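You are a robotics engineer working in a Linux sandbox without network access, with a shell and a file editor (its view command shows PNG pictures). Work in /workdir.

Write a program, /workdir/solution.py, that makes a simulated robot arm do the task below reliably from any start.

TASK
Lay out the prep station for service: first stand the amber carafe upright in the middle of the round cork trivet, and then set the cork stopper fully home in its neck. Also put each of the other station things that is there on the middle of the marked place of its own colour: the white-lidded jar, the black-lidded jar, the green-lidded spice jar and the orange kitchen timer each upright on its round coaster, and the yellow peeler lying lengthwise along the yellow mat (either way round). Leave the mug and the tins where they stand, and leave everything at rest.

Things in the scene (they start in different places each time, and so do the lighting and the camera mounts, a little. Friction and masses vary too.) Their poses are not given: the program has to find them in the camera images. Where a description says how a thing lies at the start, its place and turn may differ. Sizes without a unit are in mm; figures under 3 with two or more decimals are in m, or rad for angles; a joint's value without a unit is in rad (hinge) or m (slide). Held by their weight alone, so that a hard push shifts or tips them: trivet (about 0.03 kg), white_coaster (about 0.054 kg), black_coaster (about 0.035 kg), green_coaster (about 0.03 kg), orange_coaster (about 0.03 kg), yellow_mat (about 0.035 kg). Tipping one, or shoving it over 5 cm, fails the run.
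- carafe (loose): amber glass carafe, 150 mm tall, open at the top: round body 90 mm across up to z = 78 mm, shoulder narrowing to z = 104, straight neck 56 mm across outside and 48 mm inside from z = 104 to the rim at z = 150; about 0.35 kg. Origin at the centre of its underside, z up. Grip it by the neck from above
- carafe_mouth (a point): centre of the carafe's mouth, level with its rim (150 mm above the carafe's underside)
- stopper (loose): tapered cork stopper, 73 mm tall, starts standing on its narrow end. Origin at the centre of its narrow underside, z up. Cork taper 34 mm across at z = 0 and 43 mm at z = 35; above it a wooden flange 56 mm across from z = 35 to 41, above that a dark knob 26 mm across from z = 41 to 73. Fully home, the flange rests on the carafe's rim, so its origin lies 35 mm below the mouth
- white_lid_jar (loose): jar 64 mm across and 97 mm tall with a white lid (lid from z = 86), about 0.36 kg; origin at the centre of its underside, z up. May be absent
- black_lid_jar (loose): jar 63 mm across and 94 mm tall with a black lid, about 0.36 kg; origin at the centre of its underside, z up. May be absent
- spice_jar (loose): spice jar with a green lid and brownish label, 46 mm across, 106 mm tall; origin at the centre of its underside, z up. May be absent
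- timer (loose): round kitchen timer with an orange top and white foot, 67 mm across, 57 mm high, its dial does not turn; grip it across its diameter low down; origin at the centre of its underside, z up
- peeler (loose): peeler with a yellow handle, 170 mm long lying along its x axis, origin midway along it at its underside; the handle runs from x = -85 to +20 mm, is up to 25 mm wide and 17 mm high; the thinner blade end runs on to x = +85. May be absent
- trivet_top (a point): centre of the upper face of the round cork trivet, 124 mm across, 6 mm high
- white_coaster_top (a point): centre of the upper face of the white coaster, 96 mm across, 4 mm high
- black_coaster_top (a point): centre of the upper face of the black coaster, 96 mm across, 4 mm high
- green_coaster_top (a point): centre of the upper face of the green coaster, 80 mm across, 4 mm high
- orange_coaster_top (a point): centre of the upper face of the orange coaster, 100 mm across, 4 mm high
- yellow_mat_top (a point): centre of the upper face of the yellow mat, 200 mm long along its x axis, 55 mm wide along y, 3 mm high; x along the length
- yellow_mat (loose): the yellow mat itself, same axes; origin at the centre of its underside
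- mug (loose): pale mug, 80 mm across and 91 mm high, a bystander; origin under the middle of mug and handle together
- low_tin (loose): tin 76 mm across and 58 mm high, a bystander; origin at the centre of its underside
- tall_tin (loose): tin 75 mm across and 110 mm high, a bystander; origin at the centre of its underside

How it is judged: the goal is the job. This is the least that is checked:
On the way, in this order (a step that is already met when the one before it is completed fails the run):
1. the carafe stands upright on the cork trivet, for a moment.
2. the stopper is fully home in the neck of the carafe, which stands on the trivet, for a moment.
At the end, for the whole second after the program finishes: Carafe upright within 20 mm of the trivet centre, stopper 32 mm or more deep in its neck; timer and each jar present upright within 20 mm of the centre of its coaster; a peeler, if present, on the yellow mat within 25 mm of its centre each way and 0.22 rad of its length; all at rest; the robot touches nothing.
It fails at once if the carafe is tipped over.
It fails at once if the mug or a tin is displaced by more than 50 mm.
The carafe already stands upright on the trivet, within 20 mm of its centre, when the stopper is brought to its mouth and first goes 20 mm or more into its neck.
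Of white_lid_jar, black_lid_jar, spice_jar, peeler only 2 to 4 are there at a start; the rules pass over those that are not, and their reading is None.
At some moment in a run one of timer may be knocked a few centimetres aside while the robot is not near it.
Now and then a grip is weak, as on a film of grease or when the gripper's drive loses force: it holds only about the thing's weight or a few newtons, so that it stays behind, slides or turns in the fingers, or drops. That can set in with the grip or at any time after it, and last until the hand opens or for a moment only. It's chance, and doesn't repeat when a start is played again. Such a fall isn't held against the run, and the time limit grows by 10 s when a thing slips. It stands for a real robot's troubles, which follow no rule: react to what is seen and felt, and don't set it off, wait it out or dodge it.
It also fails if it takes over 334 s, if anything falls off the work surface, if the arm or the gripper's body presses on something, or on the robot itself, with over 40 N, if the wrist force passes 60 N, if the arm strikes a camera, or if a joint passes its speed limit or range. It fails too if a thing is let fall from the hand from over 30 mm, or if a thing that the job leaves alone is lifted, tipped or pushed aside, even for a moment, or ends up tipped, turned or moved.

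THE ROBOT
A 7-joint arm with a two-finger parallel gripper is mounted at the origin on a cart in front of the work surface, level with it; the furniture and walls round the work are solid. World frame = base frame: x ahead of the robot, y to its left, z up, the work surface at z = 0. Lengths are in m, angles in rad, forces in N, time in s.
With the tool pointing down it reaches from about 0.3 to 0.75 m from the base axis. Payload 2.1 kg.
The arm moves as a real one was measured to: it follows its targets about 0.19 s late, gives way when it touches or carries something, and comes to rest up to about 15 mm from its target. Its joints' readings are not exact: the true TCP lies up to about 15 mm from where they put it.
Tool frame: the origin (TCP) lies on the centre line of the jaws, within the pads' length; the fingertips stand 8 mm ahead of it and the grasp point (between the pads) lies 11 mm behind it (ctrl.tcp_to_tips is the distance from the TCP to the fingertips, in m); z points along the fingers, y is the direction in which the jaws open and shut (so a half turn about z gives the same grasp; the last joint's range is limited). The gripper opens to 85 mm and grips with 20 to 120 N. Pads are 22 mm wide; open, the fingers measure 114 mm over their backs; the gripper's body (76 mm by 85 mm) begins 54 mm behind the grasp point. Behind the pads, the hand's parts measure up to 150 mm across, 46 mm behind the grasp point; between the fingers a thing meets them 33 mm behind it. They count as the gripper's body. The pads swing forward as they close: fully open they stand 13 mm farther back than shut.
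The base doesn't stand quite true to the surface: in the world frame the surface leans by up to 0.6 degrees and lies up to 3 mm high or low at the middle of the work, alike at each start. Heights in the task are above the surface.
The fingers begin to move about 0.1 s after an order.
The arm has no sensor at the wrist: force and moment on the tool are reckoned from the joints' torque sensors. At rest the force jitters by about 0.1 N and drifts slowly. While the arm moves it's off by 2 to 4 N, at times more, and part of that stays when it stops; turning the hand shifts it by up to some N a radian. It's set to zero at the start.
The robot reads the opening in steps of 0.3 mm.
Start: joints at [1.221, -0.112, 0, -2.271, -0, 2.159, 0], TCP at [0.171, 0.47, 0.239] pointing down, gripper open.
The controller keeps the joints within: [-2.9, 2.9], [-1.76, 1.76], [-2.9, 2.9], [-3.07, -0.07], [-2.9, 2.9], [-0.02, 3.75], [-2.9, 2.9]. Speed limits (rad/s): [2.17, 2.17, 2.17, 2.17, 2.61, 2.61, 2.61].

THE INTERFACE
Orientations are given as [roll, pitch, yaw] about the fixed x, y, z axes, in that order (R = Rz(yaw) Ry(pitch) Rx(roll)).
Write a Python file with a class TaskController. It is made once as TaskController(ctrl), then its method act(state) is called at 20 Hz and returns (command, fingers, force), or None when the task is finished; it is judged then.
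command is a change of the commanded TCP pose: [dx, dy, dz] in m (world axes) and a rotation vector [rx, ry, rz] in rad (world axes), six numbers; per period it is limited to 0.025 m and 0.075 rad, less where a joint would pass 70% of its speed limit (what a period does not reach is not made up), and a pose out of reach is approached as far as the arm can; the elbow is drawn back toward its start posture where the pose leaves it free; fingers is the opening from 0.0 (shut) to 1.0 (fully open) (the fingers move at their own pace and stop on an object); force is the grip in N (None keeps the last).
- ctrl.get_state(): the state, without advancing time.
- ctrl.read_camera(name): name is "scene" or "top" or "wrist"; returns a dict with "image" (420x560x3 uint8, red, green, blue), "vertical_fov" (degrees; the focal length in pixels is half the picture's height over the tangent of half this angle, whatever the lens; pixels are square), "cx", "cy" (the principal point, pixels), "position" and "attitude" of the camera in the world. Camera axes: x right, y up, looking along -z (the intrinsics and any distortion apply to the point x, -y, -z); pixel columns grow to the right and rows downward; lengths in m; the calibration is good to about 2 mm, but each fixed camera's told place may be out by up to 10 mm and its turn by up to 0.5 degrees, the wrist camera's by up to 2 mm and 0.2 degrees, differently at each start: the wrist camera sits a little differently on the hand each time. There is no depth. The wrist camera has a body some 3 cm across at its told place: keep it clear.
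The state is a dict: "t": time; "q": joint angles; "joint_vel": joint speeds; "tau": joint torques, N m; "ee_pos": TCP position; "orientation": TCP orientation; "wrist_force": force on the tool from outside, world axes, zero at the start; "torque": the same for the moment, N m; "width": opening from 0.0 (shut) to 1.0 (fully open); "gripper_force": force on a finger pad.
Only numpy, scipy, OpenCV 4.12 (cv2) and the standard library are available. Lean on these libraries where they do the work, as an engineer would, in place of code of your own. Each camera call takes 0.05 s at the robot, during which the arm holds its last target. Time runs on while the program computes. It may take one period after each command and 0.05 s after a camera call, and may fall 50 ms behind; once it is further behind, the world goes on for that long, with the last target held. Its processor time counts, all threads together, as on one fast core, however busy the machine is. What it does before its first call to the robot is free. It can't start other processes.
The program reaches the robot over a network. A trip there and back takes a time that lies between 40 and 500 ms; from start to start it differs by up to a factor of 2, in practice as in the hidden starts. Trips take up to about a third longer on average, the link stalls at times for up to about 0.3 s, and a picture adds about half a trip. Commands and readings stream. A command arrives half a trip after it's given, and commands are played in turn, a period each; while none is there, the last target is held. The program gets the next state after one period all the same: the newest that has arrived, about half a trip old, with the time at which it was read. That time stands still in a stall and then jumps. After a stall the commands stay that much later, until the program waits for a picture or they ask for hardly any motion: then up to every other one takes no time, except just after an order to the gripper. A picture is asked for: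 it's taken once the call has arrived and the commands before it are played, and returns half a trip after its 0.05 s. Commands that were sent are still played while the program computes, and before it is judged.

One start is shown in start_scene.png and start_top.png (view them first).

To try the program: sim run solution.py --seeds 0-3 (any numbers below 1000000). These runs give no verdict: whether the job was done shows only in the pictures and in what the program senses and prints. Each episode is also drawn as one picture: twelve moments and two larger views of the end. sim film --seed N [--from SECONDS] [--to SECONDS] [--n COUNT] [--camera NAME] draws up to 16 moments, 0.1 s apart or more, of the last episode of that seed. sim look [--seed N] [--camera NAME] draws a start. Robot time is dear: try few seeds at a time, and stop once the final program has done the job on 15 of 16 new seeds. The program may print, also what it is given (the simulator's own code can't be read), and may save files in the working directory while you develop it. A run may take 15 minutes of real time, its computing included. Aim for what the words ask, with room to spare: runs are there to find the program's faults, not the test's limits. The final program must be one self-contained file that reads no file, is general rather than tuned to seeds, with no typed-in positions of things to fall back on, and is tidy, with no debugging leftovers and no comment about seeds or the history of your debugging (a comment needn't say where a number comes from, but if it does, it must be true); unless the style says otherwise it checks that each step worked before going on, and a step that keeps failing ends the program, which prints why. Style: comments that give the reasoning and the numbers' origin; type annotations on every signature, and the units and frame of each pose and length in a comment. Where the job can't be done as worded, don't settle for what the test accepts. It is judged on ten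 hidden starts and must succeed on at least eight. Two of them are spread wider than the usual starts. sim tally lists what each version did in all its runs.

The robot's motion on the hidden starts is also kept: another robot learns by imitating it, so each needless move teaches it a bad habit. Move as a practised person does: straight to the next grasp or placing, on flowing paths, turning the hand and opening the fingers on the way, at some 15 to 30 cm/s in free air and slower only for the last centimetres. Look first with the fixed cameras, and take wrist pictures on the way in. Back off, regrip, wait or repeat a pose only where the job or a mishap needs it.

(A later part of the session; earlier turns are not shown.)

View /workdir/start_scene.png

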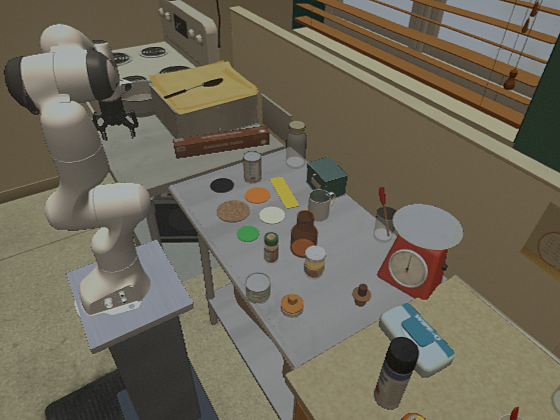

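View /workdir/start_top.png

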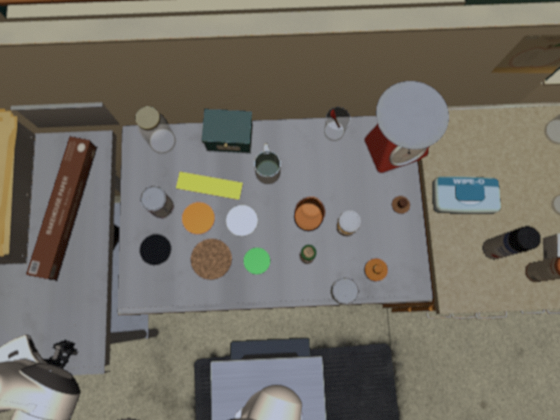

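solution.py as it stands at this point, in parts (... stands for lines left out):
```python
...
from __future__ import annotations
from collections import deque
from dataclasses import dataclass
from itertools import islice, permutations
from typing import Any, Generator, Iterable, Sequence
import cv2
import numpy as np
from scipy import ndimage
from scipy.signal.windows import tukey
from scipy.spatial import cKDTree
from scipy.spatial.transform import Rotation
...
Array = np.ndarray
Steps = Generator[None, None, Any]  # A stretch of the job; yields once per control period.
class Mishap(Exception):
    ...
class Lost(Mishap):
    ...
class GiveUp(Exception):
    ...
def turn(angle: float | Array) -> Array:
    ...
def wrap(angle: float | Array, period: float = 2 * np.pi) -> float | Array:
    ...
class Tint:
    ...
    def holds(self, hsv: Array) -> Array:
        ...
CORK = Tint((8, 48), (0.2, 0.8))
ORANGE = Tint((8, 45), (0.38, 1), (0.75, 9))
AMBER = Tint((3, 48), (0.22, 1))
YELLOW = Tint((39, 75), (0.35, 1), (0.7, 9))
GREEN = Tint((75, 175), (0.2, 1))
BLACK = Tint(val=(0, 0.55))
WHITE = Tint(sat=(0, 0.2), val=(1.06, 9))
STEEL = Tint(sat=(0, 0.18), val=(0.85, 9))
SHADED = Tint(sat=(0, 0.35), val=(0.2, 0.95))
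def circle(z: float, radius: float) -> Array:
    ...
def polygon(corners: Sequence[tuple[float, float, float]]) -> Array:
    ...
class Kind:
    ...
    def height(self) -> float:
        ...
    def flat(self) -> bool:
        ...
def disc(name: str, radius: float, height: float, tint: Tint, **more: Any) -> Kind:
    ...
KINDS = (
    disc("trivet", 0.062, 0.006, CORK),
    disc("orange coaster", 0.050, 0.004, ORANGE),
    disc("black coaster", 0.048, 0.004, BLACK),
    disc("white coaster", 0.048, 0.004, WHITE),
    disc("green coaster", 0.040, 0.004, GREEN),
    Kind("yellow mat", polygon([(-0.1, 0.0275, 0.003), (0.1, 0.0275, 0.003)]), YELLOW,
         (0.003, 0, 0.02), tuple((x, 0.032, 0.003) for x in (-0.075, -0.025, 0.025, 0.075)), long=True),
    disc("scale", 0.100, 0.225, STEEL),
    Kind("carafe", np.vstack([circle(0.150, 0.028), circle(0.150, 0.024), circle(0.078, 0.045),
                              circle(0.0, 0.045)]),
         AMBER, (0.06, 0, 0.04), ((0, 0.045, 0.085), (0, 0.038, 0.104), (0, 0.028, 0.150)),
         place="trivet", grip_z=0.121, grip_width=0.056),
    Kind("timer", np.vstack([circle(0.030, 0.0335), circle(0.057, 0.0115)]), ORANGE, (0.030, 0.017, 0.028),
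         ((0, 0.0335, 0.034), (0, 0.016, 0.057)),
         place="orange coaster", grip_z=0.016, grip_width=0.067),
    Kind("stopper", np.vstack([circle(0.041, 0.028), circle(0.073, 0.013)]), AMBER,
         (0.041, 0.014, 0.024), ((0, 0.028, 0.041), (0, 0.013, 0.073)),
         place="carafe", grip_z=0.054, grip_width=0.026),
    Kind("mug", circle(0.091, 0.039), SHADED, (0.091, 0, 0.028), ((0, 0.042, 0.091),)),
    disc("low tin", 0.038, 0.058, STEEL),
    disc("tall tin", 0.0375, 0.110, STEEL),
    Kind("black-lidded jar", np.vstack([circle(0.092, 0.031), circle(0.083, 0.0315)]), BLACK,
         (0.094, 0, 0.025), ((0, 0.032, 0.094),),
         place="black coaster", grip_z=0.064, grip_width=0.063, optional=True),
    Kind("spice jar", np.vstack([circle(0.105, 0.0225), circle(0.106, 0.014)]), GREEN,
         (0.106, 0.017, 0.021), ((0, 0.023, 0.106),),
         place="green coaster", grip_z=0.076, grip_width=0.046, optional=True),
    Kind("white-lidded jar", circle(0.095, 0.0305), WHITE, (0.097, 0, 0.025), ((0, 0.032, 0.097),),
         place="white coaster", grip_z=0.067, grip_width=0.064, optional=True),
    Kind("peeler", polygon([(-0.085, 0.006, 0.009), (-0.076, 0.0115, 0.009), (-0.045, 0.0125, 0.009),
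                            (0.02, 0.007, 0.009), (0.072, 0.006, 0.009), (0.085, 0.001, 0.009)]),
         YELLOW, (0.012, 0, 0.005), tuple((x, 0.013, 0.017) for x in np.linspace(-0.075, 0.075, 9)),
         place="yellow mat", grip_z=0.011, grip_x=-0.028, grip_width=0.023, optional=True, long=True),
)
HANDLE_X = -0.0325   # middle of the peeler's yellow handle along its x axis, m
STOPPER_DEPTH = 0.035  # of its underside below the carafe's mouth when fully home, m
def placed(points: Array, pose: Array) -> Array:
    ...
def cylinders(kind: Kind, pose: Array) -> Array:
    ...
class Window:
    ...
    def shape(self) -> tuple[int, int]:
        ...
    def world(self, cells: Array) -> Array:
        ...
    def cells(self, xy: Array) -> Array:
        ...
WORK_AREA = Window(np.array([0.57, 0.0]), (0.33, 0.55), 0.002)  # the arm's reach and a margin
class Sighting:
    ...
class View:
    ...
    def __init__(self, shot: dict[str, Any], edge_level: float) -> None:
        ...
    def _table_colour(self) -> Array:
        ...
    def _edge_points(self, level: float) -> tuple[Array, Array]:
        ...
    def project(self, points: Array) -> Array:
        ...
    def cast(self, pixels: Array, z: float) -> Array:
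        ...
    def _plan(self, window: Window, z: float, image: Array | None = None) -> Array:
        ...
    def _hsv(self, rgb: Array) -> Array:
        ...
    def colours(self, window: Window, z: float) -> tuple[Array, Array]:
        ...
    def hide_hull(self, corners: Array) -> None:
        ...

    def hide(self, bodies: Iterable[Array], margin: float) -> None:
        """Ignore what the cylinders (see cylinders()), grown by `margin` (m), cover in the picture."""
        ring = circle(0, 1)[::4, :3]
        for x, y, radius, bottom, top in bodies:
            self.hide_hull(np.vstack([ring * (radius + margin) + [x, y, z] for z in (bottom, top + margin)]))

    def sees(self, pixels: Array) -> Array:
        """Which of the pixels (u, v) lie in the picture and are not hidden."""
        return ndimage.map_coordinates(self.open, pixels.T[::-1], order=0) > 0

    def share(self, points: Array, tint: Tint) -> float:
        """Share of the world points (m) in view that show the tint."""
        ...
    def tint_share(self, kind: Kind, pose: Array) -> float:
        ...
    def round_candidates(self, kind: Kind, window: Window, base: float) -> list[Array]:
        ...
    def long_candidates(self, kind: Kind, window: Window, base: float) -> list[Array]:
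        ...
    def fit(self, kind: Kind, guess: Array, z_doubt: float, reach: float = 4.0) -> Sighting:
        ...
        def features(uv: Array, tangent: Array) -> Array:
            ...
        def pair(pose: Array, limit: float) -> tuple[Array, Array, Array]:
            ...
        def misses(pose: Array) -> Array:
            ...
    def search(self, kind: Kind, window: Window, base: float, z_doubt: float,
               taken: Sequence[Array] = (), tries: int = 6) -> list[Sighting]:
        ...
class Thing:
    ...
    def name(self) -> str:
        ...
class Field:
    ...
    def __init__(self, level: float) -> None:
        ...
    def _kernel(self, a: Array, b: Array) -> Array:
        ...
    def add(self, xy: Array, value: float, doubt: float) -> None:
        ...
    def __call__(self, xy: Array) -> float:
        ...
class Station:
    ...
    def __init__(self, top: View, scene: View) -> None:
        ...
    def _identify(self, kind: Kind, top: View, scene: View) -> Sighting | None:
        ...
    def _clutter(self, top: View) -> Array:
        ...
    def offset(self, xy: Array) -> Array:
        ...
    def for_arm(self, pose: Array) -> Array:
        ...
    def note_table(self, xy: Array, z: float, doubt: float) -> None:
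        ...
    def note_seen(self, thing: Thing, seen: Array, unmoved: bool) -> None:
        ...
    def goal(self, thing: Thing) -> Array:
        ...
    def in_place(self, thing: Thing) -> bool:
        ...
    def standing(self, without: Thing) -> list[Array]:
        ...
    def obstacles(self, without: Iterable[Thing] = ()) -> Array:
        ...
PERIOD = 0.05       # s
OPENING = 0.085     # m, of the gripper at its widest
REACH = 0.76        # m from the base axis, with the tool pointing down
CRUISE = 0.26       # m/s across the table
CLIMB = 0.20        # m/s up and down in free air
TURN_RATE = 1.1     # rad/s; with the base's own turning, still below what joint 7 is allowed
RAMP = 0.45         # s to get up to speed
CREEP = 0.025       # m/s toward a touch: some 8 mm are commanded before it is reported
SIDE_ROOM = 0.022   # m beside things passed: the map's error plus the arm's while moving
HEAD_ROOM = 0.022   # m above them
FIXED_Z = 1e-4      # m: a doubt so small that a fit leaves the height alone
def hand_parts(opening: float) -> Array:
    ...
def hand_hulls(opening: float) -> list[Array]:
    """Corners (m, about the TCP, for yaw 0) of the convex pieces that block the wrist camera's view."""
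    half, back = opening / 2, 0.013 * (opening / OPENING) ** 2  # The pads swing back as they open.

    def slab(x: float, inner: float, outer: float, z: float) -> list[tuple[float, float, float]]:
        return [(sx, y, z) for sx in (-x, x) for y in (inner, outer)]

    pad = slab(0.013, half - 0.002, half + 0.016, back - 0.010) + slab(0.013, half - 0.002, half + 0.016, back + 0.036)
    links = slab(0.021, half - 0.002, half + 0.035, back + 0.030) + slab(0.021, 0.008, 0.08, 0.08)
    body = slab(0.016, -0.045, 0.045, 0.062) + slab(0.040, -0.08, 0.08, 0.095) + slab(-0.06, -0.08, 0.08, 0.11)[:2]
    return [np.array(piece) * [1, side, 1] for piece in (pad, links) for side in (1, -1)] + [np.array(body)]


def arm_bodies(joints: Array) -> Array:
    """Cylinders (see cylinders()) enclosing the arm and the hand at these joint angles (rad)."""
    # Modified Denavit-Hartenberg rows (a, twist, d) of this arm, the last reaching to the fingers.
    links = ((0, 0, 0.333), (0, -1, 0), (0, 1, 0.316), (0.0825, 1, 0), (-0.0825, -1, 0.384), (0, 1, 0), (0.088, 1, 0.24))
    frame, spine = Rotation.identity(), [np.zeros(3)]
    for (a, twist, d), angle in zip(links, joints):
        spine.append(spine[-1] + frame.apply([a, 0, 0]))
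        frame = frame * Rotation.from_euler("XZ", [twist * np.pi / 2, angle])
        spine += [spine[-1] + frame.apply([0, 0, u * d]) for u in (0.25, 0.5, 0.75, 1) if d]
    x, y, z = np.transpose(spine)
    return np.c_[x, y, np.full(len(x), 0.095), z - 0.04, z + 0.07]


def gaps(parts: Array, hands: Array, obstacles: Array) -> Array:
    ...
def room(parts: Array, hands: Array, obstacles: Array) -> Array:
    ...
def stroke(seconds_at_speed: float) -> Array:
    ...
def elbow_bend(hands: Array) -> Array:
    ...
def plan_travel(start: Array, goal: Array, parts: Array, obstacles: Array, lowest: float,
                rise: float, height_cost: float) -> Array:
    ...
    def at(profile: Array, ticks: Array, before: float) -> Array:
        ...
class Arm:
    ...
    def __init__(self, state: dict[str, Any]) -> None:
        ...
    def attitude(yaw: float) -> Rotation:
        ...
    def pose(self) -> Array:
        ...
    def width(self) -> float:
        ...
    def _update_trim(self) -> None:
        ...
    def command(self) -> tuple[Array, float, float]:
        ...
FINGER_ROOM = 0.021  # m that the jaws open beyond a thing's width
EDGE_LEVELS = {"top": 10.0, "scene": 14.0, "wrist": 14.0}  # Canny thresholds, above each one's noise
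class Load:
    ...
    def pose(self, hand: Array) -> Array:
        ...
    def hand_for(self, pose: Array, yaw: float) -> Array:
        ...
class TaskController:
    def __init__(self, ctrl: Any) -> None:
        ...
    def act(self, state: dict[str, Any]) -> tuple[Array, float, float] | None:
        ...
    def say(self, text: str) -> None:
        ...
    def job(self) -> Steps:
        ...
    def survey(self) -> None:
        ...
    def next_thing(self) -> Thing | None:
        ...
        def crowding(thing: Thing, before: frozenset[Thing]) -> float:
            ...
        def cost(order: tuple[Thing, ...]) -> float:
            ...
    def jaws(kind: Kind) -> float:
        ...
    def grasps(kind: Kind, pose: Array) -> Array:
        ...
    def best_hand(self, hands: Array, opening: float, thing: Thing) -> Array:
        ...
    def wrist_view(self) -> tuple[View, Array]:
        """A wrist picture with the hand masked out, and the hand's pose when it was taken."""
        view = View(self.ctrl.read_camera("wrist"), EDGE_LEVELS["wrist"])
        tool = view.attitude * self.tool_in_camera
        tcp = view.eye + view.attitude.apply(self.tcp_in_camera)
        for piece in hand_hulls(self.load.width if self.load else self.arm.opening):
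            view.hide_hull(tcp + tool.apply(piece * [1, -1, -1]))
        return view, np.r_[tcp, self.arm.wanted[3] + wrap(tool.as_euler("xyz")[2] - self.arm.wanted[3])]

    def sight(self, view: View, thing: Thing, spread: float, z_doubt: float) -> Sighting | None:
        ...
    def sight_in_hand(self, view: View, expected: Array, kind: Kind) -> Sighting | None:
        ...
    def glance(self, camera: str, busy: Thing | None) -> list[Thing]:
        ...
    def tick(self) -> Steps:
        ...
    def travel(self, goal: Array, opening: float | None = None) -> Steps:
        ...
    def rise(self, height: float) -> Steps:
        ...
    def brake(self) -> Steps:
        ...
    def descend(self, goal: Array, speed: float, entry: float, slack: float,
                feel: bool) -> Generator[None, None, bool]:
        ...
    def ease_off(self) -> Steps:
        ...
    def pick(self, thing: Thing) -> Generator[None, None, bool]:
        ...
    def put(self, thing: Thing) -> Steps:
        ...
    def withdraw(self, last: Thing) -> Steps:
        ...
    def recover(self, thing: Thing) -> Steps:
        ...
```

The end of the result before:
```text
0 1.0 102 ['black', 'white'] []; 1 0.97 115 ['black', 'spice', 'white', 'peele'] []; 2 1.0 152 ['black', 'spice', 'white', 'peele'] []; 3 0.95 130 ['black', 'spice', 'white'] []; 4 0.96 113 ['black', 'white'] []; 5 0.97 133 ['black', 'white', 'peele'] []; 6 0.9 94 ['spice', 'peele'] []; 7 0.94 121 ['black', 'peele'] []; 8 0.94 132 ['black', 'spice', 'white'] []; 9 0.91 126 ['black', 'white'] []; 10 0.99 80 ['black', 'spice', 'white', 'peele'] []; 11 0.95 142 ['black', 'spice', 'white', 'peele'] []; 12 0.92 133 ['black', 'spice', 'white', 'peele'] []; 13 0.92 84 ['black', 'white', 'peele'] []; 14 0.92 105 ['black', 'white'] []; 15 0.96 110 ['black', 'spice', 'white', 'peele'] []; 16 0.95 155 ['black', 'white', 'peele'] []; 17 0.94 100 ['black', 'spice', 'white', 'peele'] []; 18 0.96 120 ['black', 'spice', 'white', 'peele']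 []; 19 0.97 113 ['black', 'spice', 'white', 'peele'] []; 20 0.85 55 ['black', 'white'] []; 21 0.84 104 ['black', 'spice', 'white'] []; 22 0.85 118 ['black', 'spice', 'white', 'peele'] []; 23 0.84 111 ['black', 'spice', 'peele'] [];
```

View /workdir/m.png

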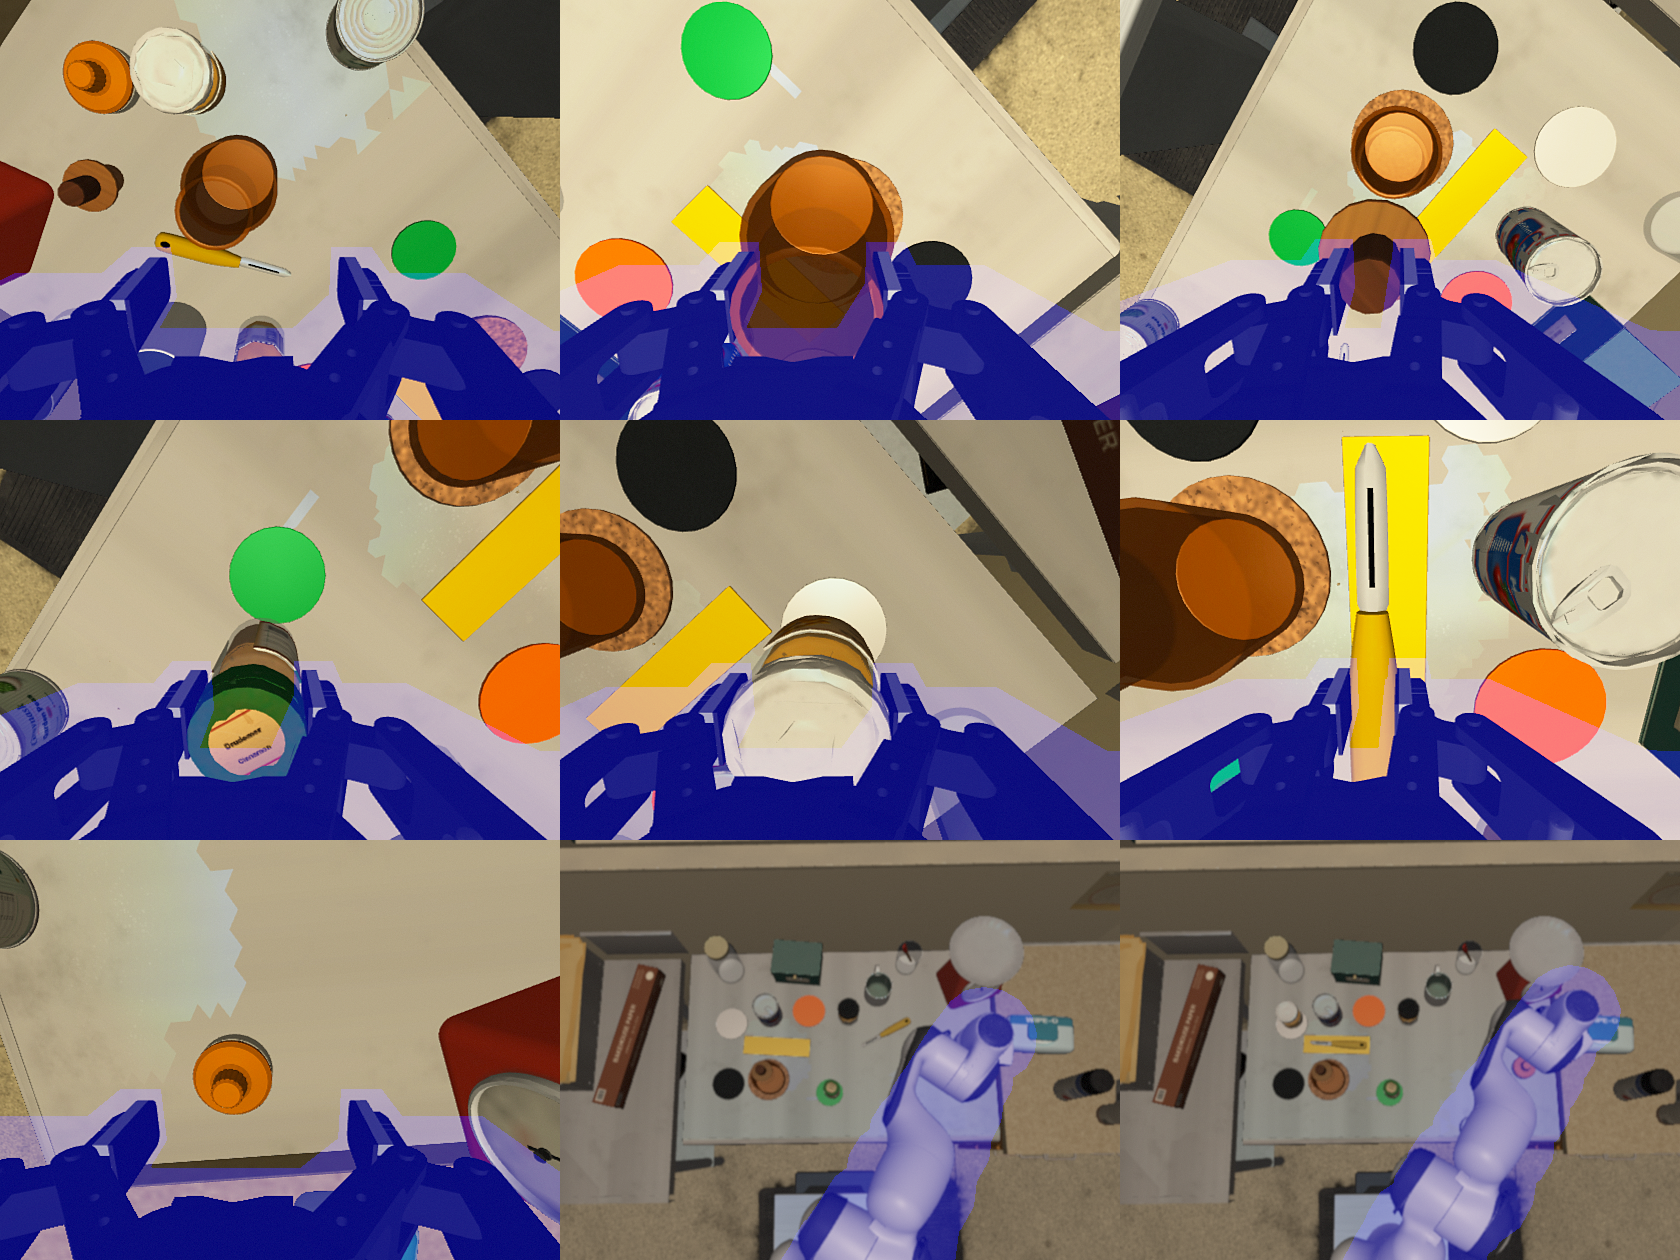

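```bash
cd /workdir; cat > dev/ed.py <<'E'
s=open('/workdir/solution.py').read()
def rep(a,b):
    global s
    assert s.count(a)>=1,a
    s=s.replace(a,b)
def between(a,b,new):
    global s
    i=s.index(a);j=s.index(b,i) if b else len(s)
    s=s[:i]+new+s[j:]
def save():
    open('/workdir/solution.py','w').write(s)
    open('/workdir/dev/dbg.py','w').write(s+open('/workdir/dev/wrap.py').read())
E
cd dev; python3 - <<'E'
from ed import *
rep('''            view.hide_hull(tcp + tool.apply(piece * [1, -1, -1]))
''','''            view.hide_hull(tcp + tool.apply(piece * [1, -1, -1]))
        view.reveal_bright()  # The hand is black; the rest is beside it, or held in front of it.
''')
rep('''    def sees(self''','''    def reveal_bright(self) -> None:
        """Of what was hidden, go on ignoring only the black parts and their borders."""
        black = cv2.inRange(self.image, np.zeros(3), 0.27 * self.table_rgb.max() * np.ones(3))
        self.open[cv2.dilate(black, np.ones((5, 5))) == 0] = 1

    def sees(self''')
rep('np.full(len(x), 0.095)','np.full(len(x), 0.105)')
between('    pad = slab','    return [np.array(piece)','''    pad = slab(0.012, half, half + 0.016, back - 0.009) + slab(0.012, half, half + 0.016, back + 0.036)
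    links = slab(0.021, half + 0.004, half + 0.035, back + 0.034) + slab(0.021, 0.010, 0.08, 0.085)
    body = slab(0.012, -0.045, 0.045, 0.064) + slab(0.038, -0.08, 0.08, 0.098) + slab(0.0, -0.08, 0.08, 0.12)
''')
save()
E
cd ..; sim run dev/dbg.py --seeds 10-12
```

```text
seed 10: stopped at 50.34 s: the arm or the gripper's body pressed on something with over 40 N (gripper body on timer_c0) (50.34 s, 0.94 s of it while the program computed)
  peaks (forces smoothed over 0.04 s; joint_speed as a share of its limit): {'wrist_N': 15.01, 'joint_speed': 0.4}
  printed:
       0.0 s  to be placed: carafe, timer, stopper, black-lidded jar, spice jar, white-lidded jar, peeler
       4.8 s  see carafe [  4.4 -12.2   3.6  -0. ] sup 0.77 vis 1.00 gap 0.070 Z look [ 513.6 -320.3] 3.6
       8.1 s  gripped w 54.2 err [ 2.9 -0.5 -1.9 14.4] f 66 False
      10.9 s  hand [ 1.3  0.5 -2.9  0. ] sup 0.37 vis 0.76
      10.9 s  Z hang [ 516.5 -320.8] 0.1
      10.9 s  unseen trivet []
      12.3 s  touch True err [ 0.5 -0.4 -1.  -1.9] Z touch [479.1 128.7] -0.5
      12.5 s     glance top timer 0.65 0.65 vis 1.00 moved 0.4
      12.5 s  hand [-0.9  0.1  0.   0. ] sup 0.38 vis 0.93
      12.5 s  placed carafe [-0.4 -0.3  0.  -0. ] True
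      14.7 s  see stopper [ 4.5  0.6  2.2 -0. ] sup 0.90 vis 1.00 gap 0.066 Z look [565.7 -94.4] 2.2
      16.3 s     glance top carafe 0.55 0.59 vis 0.87 moved 8.8
      16.7 s  gripped w 24.3 err [ 5.2 -0.3  3.4  0.8] f 59 False
      18.2 s  hand [1.8 0.6 3.6 0. ] sup 0.59 vis 0.72
      18.2 s  Z hang [570.9 -94.8] 4.0
      18.2 s  see carafe [-7.2 -6.4  1.  -0. ] sup 0.69 vis 0.79 gap 0.481
      20.0 s  touch True err [-0.4 -0.   3.7 -2.1] Z touch [477.2 122.8] 4.0
      20.1 s  hand [ 1.9  0.9 -1.2 -0. ] sup 0.54 vis 0.93
      20.1 s  placed stopper [1.6 0.9 0.  0. ] True
      22.8 s  see spice jar [ 0.7 -0.8  1.3 -0. ] sup 0.91 vis 1.00 gap 0.089 Z look [ 581.  -233.6] 3.4
      24.2 s     glance top carafe 0.58 0.58 vis 1.00 moved 3.8
      24.2 s     glance top stopper 0.73 0.73 vis 1.00 moved 5.3
      24.6 s  gripped w 43.8 err [ 2.4 -0.4  0.9  0.2] f 62 False
      27.6 s  hand [ 0.9 -0.3  6.  -0. ] sup 0.72 vis 0.66
      27.6 s  Z hang [ 583.4 -234. ] 8.2
      27.6 s  see green coaster [-1.8  0.9  0.9 -0. ] sup 1.00 vis 0.69 gap 0.028
      29.0 s  touch True err [2.6 1.2 6.2 3.1] Z touch [430.1 357.7] 7.4
      29.1 s     glance top carafe 0.58 0.58 vis 1.00 moved 3.7
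      29.1 s     glance top stopper 0.73 0.73 vis 1.00 moved 5.3
      29.1 s  hand [ 2.2 -1.5 -0.7  0. ] sup 0.76 vis 0.91
      29.1 s  placed spice jar [ 4.8 -0.3  0.   0. ] True
      32.2 s  see white-lidded jar [-4.2  3.4  1.5 -0. ] sup 0.58 vis 1.00 gap 0.029 Z look [ 435. -138.] 4.0
      33.5 s     glance top carafe 0.59 0.59 vis 1.00 moved 3.8
      33.5 s     glance top timer 0.61 0.72 vis 0.95 moved 1.2
      33.5 s     glance top stopper 0.73 0.73 vis 1.00 moved 5.4
      34.0 s  gripped w 60.8 err [ 1.1 -1.6 -8.2  2. ] f 66 False
      35.4 s  hand [ 0.1 -0.4  0.1 -0. ] sup 0.52 vis 0.39
      35.4 s  Z hang [ 436.1 -139.6] 2.8
      35.4 s  unseen white coaster []
      36.7 s  touch True err [-2.1  0.2  1.4  2.4] Z touch [649.2 -42.3] 6.2
      36.8 s  hand [ 1.2  1.3  0.7 -0. ] sup 0.63 vis 0.72
      36.8 s  placed white-lidded jar [-1.   1.6  0.  -0. ] True
      38.7 s  see peeler [ 1.2 -1.8  1.4 -0.3] sup 0.61 vis 1.00 gap 0.034 Z look [ 586.5 -171.2] 6.2
      40.2 s     glance top carafe 0.57 0.57 vis 1.00 moved 3.9
      40.2 s     glance top stopper 0.70 0.70 vis 1.00 moved 5.0
      40.2 s     glance top white-lidded jar 0.71 0.71 vis 0.66 moved 8.6
      40.6 s  gripped w 20.8 err [ 1.2 -1.9  1.8 -8.8] f 59 False
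      43.4 s  hand [  1.9  -3.4  -9.9 -18.4] sup 0.54 vis 0.72
      43.4 s  see yellow mat [-3.9  1.7  1.8 18.9] sup 0.88 vis 0.67 gap 0.022
      45.3 s  touch True err [ 1.6 -2.7 -9.7  8.2] Z touch [708.  83.] -3.2
      45.5 s     glance top white-lidded jar 0.82 0.82 vis 0.62 moved 7.8
      45.5 s  hand [-0.  -1.6 -1.   3.4] sup 0.64 vis 0.96
      45.5 s  placed peeler [   1.8   -4.     0.  3153.2] True
      48.3 s  see timer [ 1.4 -2.8  0.8 -0. ] sup 0.92 vis 1.00 gap 0.029 Z look [ 639.5 -301.5] 4.1
      50.0 s     glance top carafe 0.57 0.58 vis 1.00 moved 4.5
      50.0 s     glance top stopper 0.72 0.72 vis 1.00 moved 5.2
      50.0 s     glance top white-lidded jar 0.84 0.84 vis 1.00 moved 8.0
      50.0 s  the white-lidded jar has moved by 8 mm
seed 11: stopped at 31.02 s: the arm or the gripper's body pressed on something with over 40 N (gripper body on white_lid_jar_c1) (31.02 s, 0.88 s of it while the program computed)
  peaks (forces smoothed over 0.04 s; joint_speed as a share of its limit): {'wrist_N': 19.62, 'joint_speed': 0.4}
  printed:
       0.0 s  to be placed: carafe, timer, stopper, black-lidded jar, spice jar, white-lidded jar, peeler
       5.4 s  see carafe [13.5 -6.4 -1.3 -0. ] sup 0.54 vis 1.00 gap 0.045 Z look [ 401.2 -396.7] -1.3
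       8.4 s  gripped w 54.9 err [ 3.5 -1.1 -2.6 12.7] f 65 False
      12.2 s  hand [-1.1  0.1  2.6  0. ] sup 0.32 vis 0.86
      12.2 s  see trivet [11.8  6.9  0.  -0. ] sup 1.00 vis 0.25 gap 0.100
      14.1 s  touch True err [ 1.8  2.1  1.6 -2.1] Z touch [436.1 314.7] 1.0
      14.3 s  hand [ 0.4 -0.1 -0.4  0. ] sup 0.38 vis 0.98
      14.3 s  placed carafe [2.2 1.9 0.  0. ] True
      17.7 s  see stopper [ 2.6 -3.1 -3.1  0. ] sup 0.70 vis 1.00 gap 0.049 Z look [ 436.  -170.4] -4.1
      20.2 s  gripped w 24.3 err [8.6 0.2 4.3 2.3] f 60 False
      22.6 s  hand [-2.3  1.   0.1 -0. ] sup 0.15 vis 0.73
      22.6 s  see carafe [-0.3  0.1 -0.2  0. ] sup 0.56 vis 0.55 gap 0.667
      24.9 s  touch True err [ 4.1  1.9  5.8 -2.1] Z touch [438.4 316.3] 3.0
      25.0 s  hand [-5.6 -3.5  0.2 -0. ] sup 0.65 vis 1.00
      25.0 s  placed stopper [-1.6 -1.5  0.   0. ] True
      29.1 s  see white-lidded jar [-1.6 -0.7 -1.3  0. ] sup 0.64 vis 1.00 gap 0.051 Z look [ 523.2 -402.1] -3.5
      30.6 s     glance top carafe 0.50 0.50 vis 1.00 moved 0.3
      30.6 s     glance top timer 0.07 0.59 vis 1.00 moved 34.7
      30.6 s     glance top stopper 0.60 0.60 vis 1.00 moved 3.5
seed 12: ran (68.93 s, 1.11 s of it while the program computed)
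  peaks (forces smoothed over 0.04 s; joint_speed as a share of its limit): {'wrist_N': 15.9, 'joint_speed': 0.38}
  printed:
       0.0 s  to be placed: carafe, timer, stopper, black-lidded jar, spice jar, white-lidded jar, peeler
       4.4 s  see carafe [  3.9 -14.8   4.4  -0. ] sup 0.73 vis 1.00 gap 0.057 Z look [ 452.1 -180.6] 4.4
       6.5 s  gripped w 54.9 err [ 4.1 -2.4 -0.8 -0.2] f 65 False
       8.6 s  hand [-0.4  0.4  1.9 -0. ] sup 0.32 vis 0.74
       8.6 s  unseen trivet []
       9.9 s  touch True err [-1.2 -0.8  3.1  2.3] Z touch [566.9 191.4] 6.1
      10.1 s  hand [-0.8  0.3  3.4 -0. ] sup 0.44 vis 0.94
      10.1 s  placed carafe [-2.  -0.5  0.  -0. ] True
      13.0 s  see stopper [ 1.2 -1.4  1.3 -0. ] sup 0.88 vis 1.00 gap 0.074 Z look [ 546.5 -230.6] 4.8
      14.3 s     glance top carafe 0.64 0.64 vis 1.00 moved 3.8
      14.3 s     glance top timer 0.26 0.36 vis 0.87 moved 32.2
      14.7 s  gripped w 24.3 err [ 3.5 -1.4 -0.4 -0.3] f 59 False
      16.9 s  hand [ 2.5  2.5 -0.2  0. ] sup 0.76 vis 0.64
      16.9 s  Z hang [ 550. -232.] 4.0
      16.9 s  see carafe [ 1.4 -1.8 -0.1  0. ] sup 0.53 vis 0.46 gap 0.511
      18.5 s  touch True err [ 2.4  0.9  2.6 -0.8] Z touch [566.5 188.9] 5.8
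      18.7 s     glance top timer 0.12 0.54 vis 1.00 moved 31.5
      18.7 s  hand [-1.1  1.3 -0.3 -0. ] sup 0.61 vis 0.87
      18.7 s  placed stopper [1.3 2.2 0.  0. ] True
      21.3 s  see peeler [-0.5 -1.   2.  -6.1] sup 0.68 vis 1.00 gap 0.031 Z look [ 681.2 -143.5] 6.4
      22.6 s     glance top carafe 0.53 0.53 vis 1.00 moved 1.7
      22.6 s     glance top stopper 0.62 0.65 vis 1.00 moved 6.8
      23.0 s  gripped w 20.5 err [ 3.4 -0.7  3.  -2.6] f 59 False
      25.3 s  hand [ -0.1   1.2   6.  -10.2] sup 0.73 vis 0.54
      25.3 s  Z hang [ 659.8 -157.1] 10.9
      25.3 s  see yellow mat [ 0.5  1.1  0.  18.5] sup 0.91 vis 0.28 gap 0.029
      27.2 s  touch True err [-0.4 -3.3  4.1  8. ] Z touch [690.4 173.4] 11.9
      27.4 s     glance top timer 0.13 0.52 vis 1.00 moved 31.3
      27.4 s  hand [-1.1 -0.5  2.1 21.9] sup 0.81 vis 0.63
      27.4 s  placed peeler [-1.7 -3.8  0.  29.8] True
      30.7 s  see black-lidded jar [-5.1  1.3  0.6 -0. ] sup 0.51 vis 1.00 gap 0.029 Z look [ 559.1 -423.5] 5.7
      32.0 s     glance top carafe 0.54 0.54 vis 1.00 moved 1.7
      32.0 s     glance top timer 0.13 0.58 vis 1.00 moved 31.6
      32.0 s     glance top stopper 0.59 0.63 vis 1.00 moved 6.7
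      32.5 s  gripped w 61.5 err [ 5.  -1.2 -1.9  3.3] f 66 False
      35.6 s  hand [-0.4  0.1  0.2  0. ] sup 0.34 vis 0.45
      35.6 s  see black coaster [-1.6  3.7  0.5 -0. ] sup 0.97 vis 0.52 gap 0.086
      37.3 s  touch True err [ 1.2 -0.5  1.3 -5. ] Z touch [394.7 233.3] 5.1
      37.4 s     glance top carafe 0.51 0.51 vis 0.87 moved 1.8
      37.4 s     glance top timer 0.14 0.51 vis 1.00 moved 31.2
      37.4 s     glance top stopper 0.56 0.58 vis 1.00 moved 6.4
      37.4 s  hand [ 1.4  0.3  5.4 -0. ] sup 0.38 vis 0.70
      37.4 s  placed black-lidded jar [ 2.6 -0.1  0.   0. ] True
      40.8 s  see spice jar [ 1.6 -1.   1.3 -0. ] sup 0.90 vis 1.00 gap 0.086 Z look [ 442.1 -291.3] 4.4
      43.2 s     glance top carafe 0.52 0.52 vis 1.00 moved 1.9
      43.2 s     glance top timer 0.15 0.51 vis 1.00 moved 31.2
      43.2 s     glance top stopper 0.62 0.67 vis 1.00 moved 6.5
      43.6 s  gripped w 43.8 err [ 4.2 -0.8 -2.  -1.4] f 61 False
      45.5 s  hand [-1.2  0.8  6.  -0. ] sup 0.65 vis 0.67
      45.5 s  Z hang [ 446.3 -292.2] 9.3
      45.5 s  see green coaster [-0.6  0.3  0.  -0. ] sup 0.88 vis 0.25 gap 0.067
      47.4 s  touch True err [ 1.6 -0.8  1.6  0.7] Z touch [591.8   8.1] 9.7
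      47.5 s     glance top carafe 0.43 0.43 vis 0.84 moved 1.1
      47.5 s     glance top stopper 0.46 0.55 vis 1.00 moved 7.2
      47.5 s  hand [ 0.2 -1.1 -1.4  0. ] sup 0.75 vis 0.94
      47.5 s  placed spice jar [ 1.8 -1.8  0.   0. ] True
      49.4 s  see timer [18.1 27.2 -2.   0. ] sup 0.90 vis 1.00 gap 0.036 Z look [587.  -87.1] 6.0
      51.7 s     glance top carafe 0.53 0.53 vis 1.00 moved 1.7
      51.7 s     glance top stopper 0.64 0.66 vis 1.00 moved 6.7
      52.1 s  gripped w 65.7 err [ 5.4  0.3  1.2 -2.2] f 66 False
      53.7 s  hand [ 0.7  1.3  4.2 -0. ] sup 0.49 vis 0.88
      53.7 s  Z hang [592.5 -86.8] 12.4
      53.7 s  see orange coaster [-0.4  0.5 -0.3 -0. ] sup 0.97 vis 0.55 gap 0.045
      55.1 s  touch True err [-2.1 -3.1  2.8  7.7] Z touch [415.9  93.2] 9.4
      55.2 s     glance top carafe 0.53 0.53 vis 0.58 moved 1.8
      55.2 s     glance top stopper 0.51 0.62 vis 0.83 moved 7.0
      55.2 s  hand [ 0.7  0.5 -4.  -0. ] sup 0.52 vis 1.00
      55.2 s  placed timer [-1.3 -2.5  0.   0. ] True
      58.5 s  see white-lidded jar [-4.2  0.2  0.6 -0. ] sup 0.58 vis 1.00 gap 0.096 Z look [ 390.4 -442.7] 7.3
      60.1 s     glance top carafe 0.53 0.53 vis 1.00 moved 1.8
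      60.1 s     glance top stopper 0.62 0.65 vis 1.00 moved 6.7
      60.6 s  gripped w 61.5 err [ 3.7 -3.  -0.2 -0.6] f 67 False
      64.5 s  hand [0.9 0.  3.4 0. ] sup 0.68 vis 0.34
      64.5 s  Z hang [ 394.1 -445.7] 10.2
      64.5 s  see white coaster [ 0.9 -0.3 -0.3  0. ] sup 1.00 vis 0.53 gap 0.033
      65.7 s  touch True err [1.8 1.  4.  1.9] Z touch [400.5 335.5] 12.0
      65.8 s     glance top carafe 0.57 0.57 vis 1.00 moved 1.8
      65.8 s     glance top stopper 0.59 0.65 vis 1.00 moved 6.7
      65.8 s  hand [-0.1  1.2 -0.8  0. ] sup 0.57 vis 0.77
      65.8 s  placed white-lidded jar [1.8 2.3 0.  0. ] True
      67.0 s     glance top carafe 0.54 0.54 vis 1.00 moved 1.7
      67.0 s     glance top stopper 0.58 0.59 vis 1.00 moved 6.3
      67.0 s     glance top black-lidded jar 0.59 0.64 vis 0.57 moved 34.4
      67.0 s     glance scene carafe 0.59 0.59 vis 1.00 moved 6.2
      67.0 s     glance scene stopper 0.64 0.64 vis 1.00 moved 2.8
      67.0 s     glance scene black-lidded jar 0.61 0.61 vis 1.00 moved 2.4
      67.0 s  the station is laid out
    saved run 1
seed 10 drawn, picture: /workdir/pics/film_29_10.png
seed 11 drawn, picture: /workdir/pics/film_29_11.png
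seed 12 drawn, picture: /workdir/pics/film_29_12.png
3 run
```

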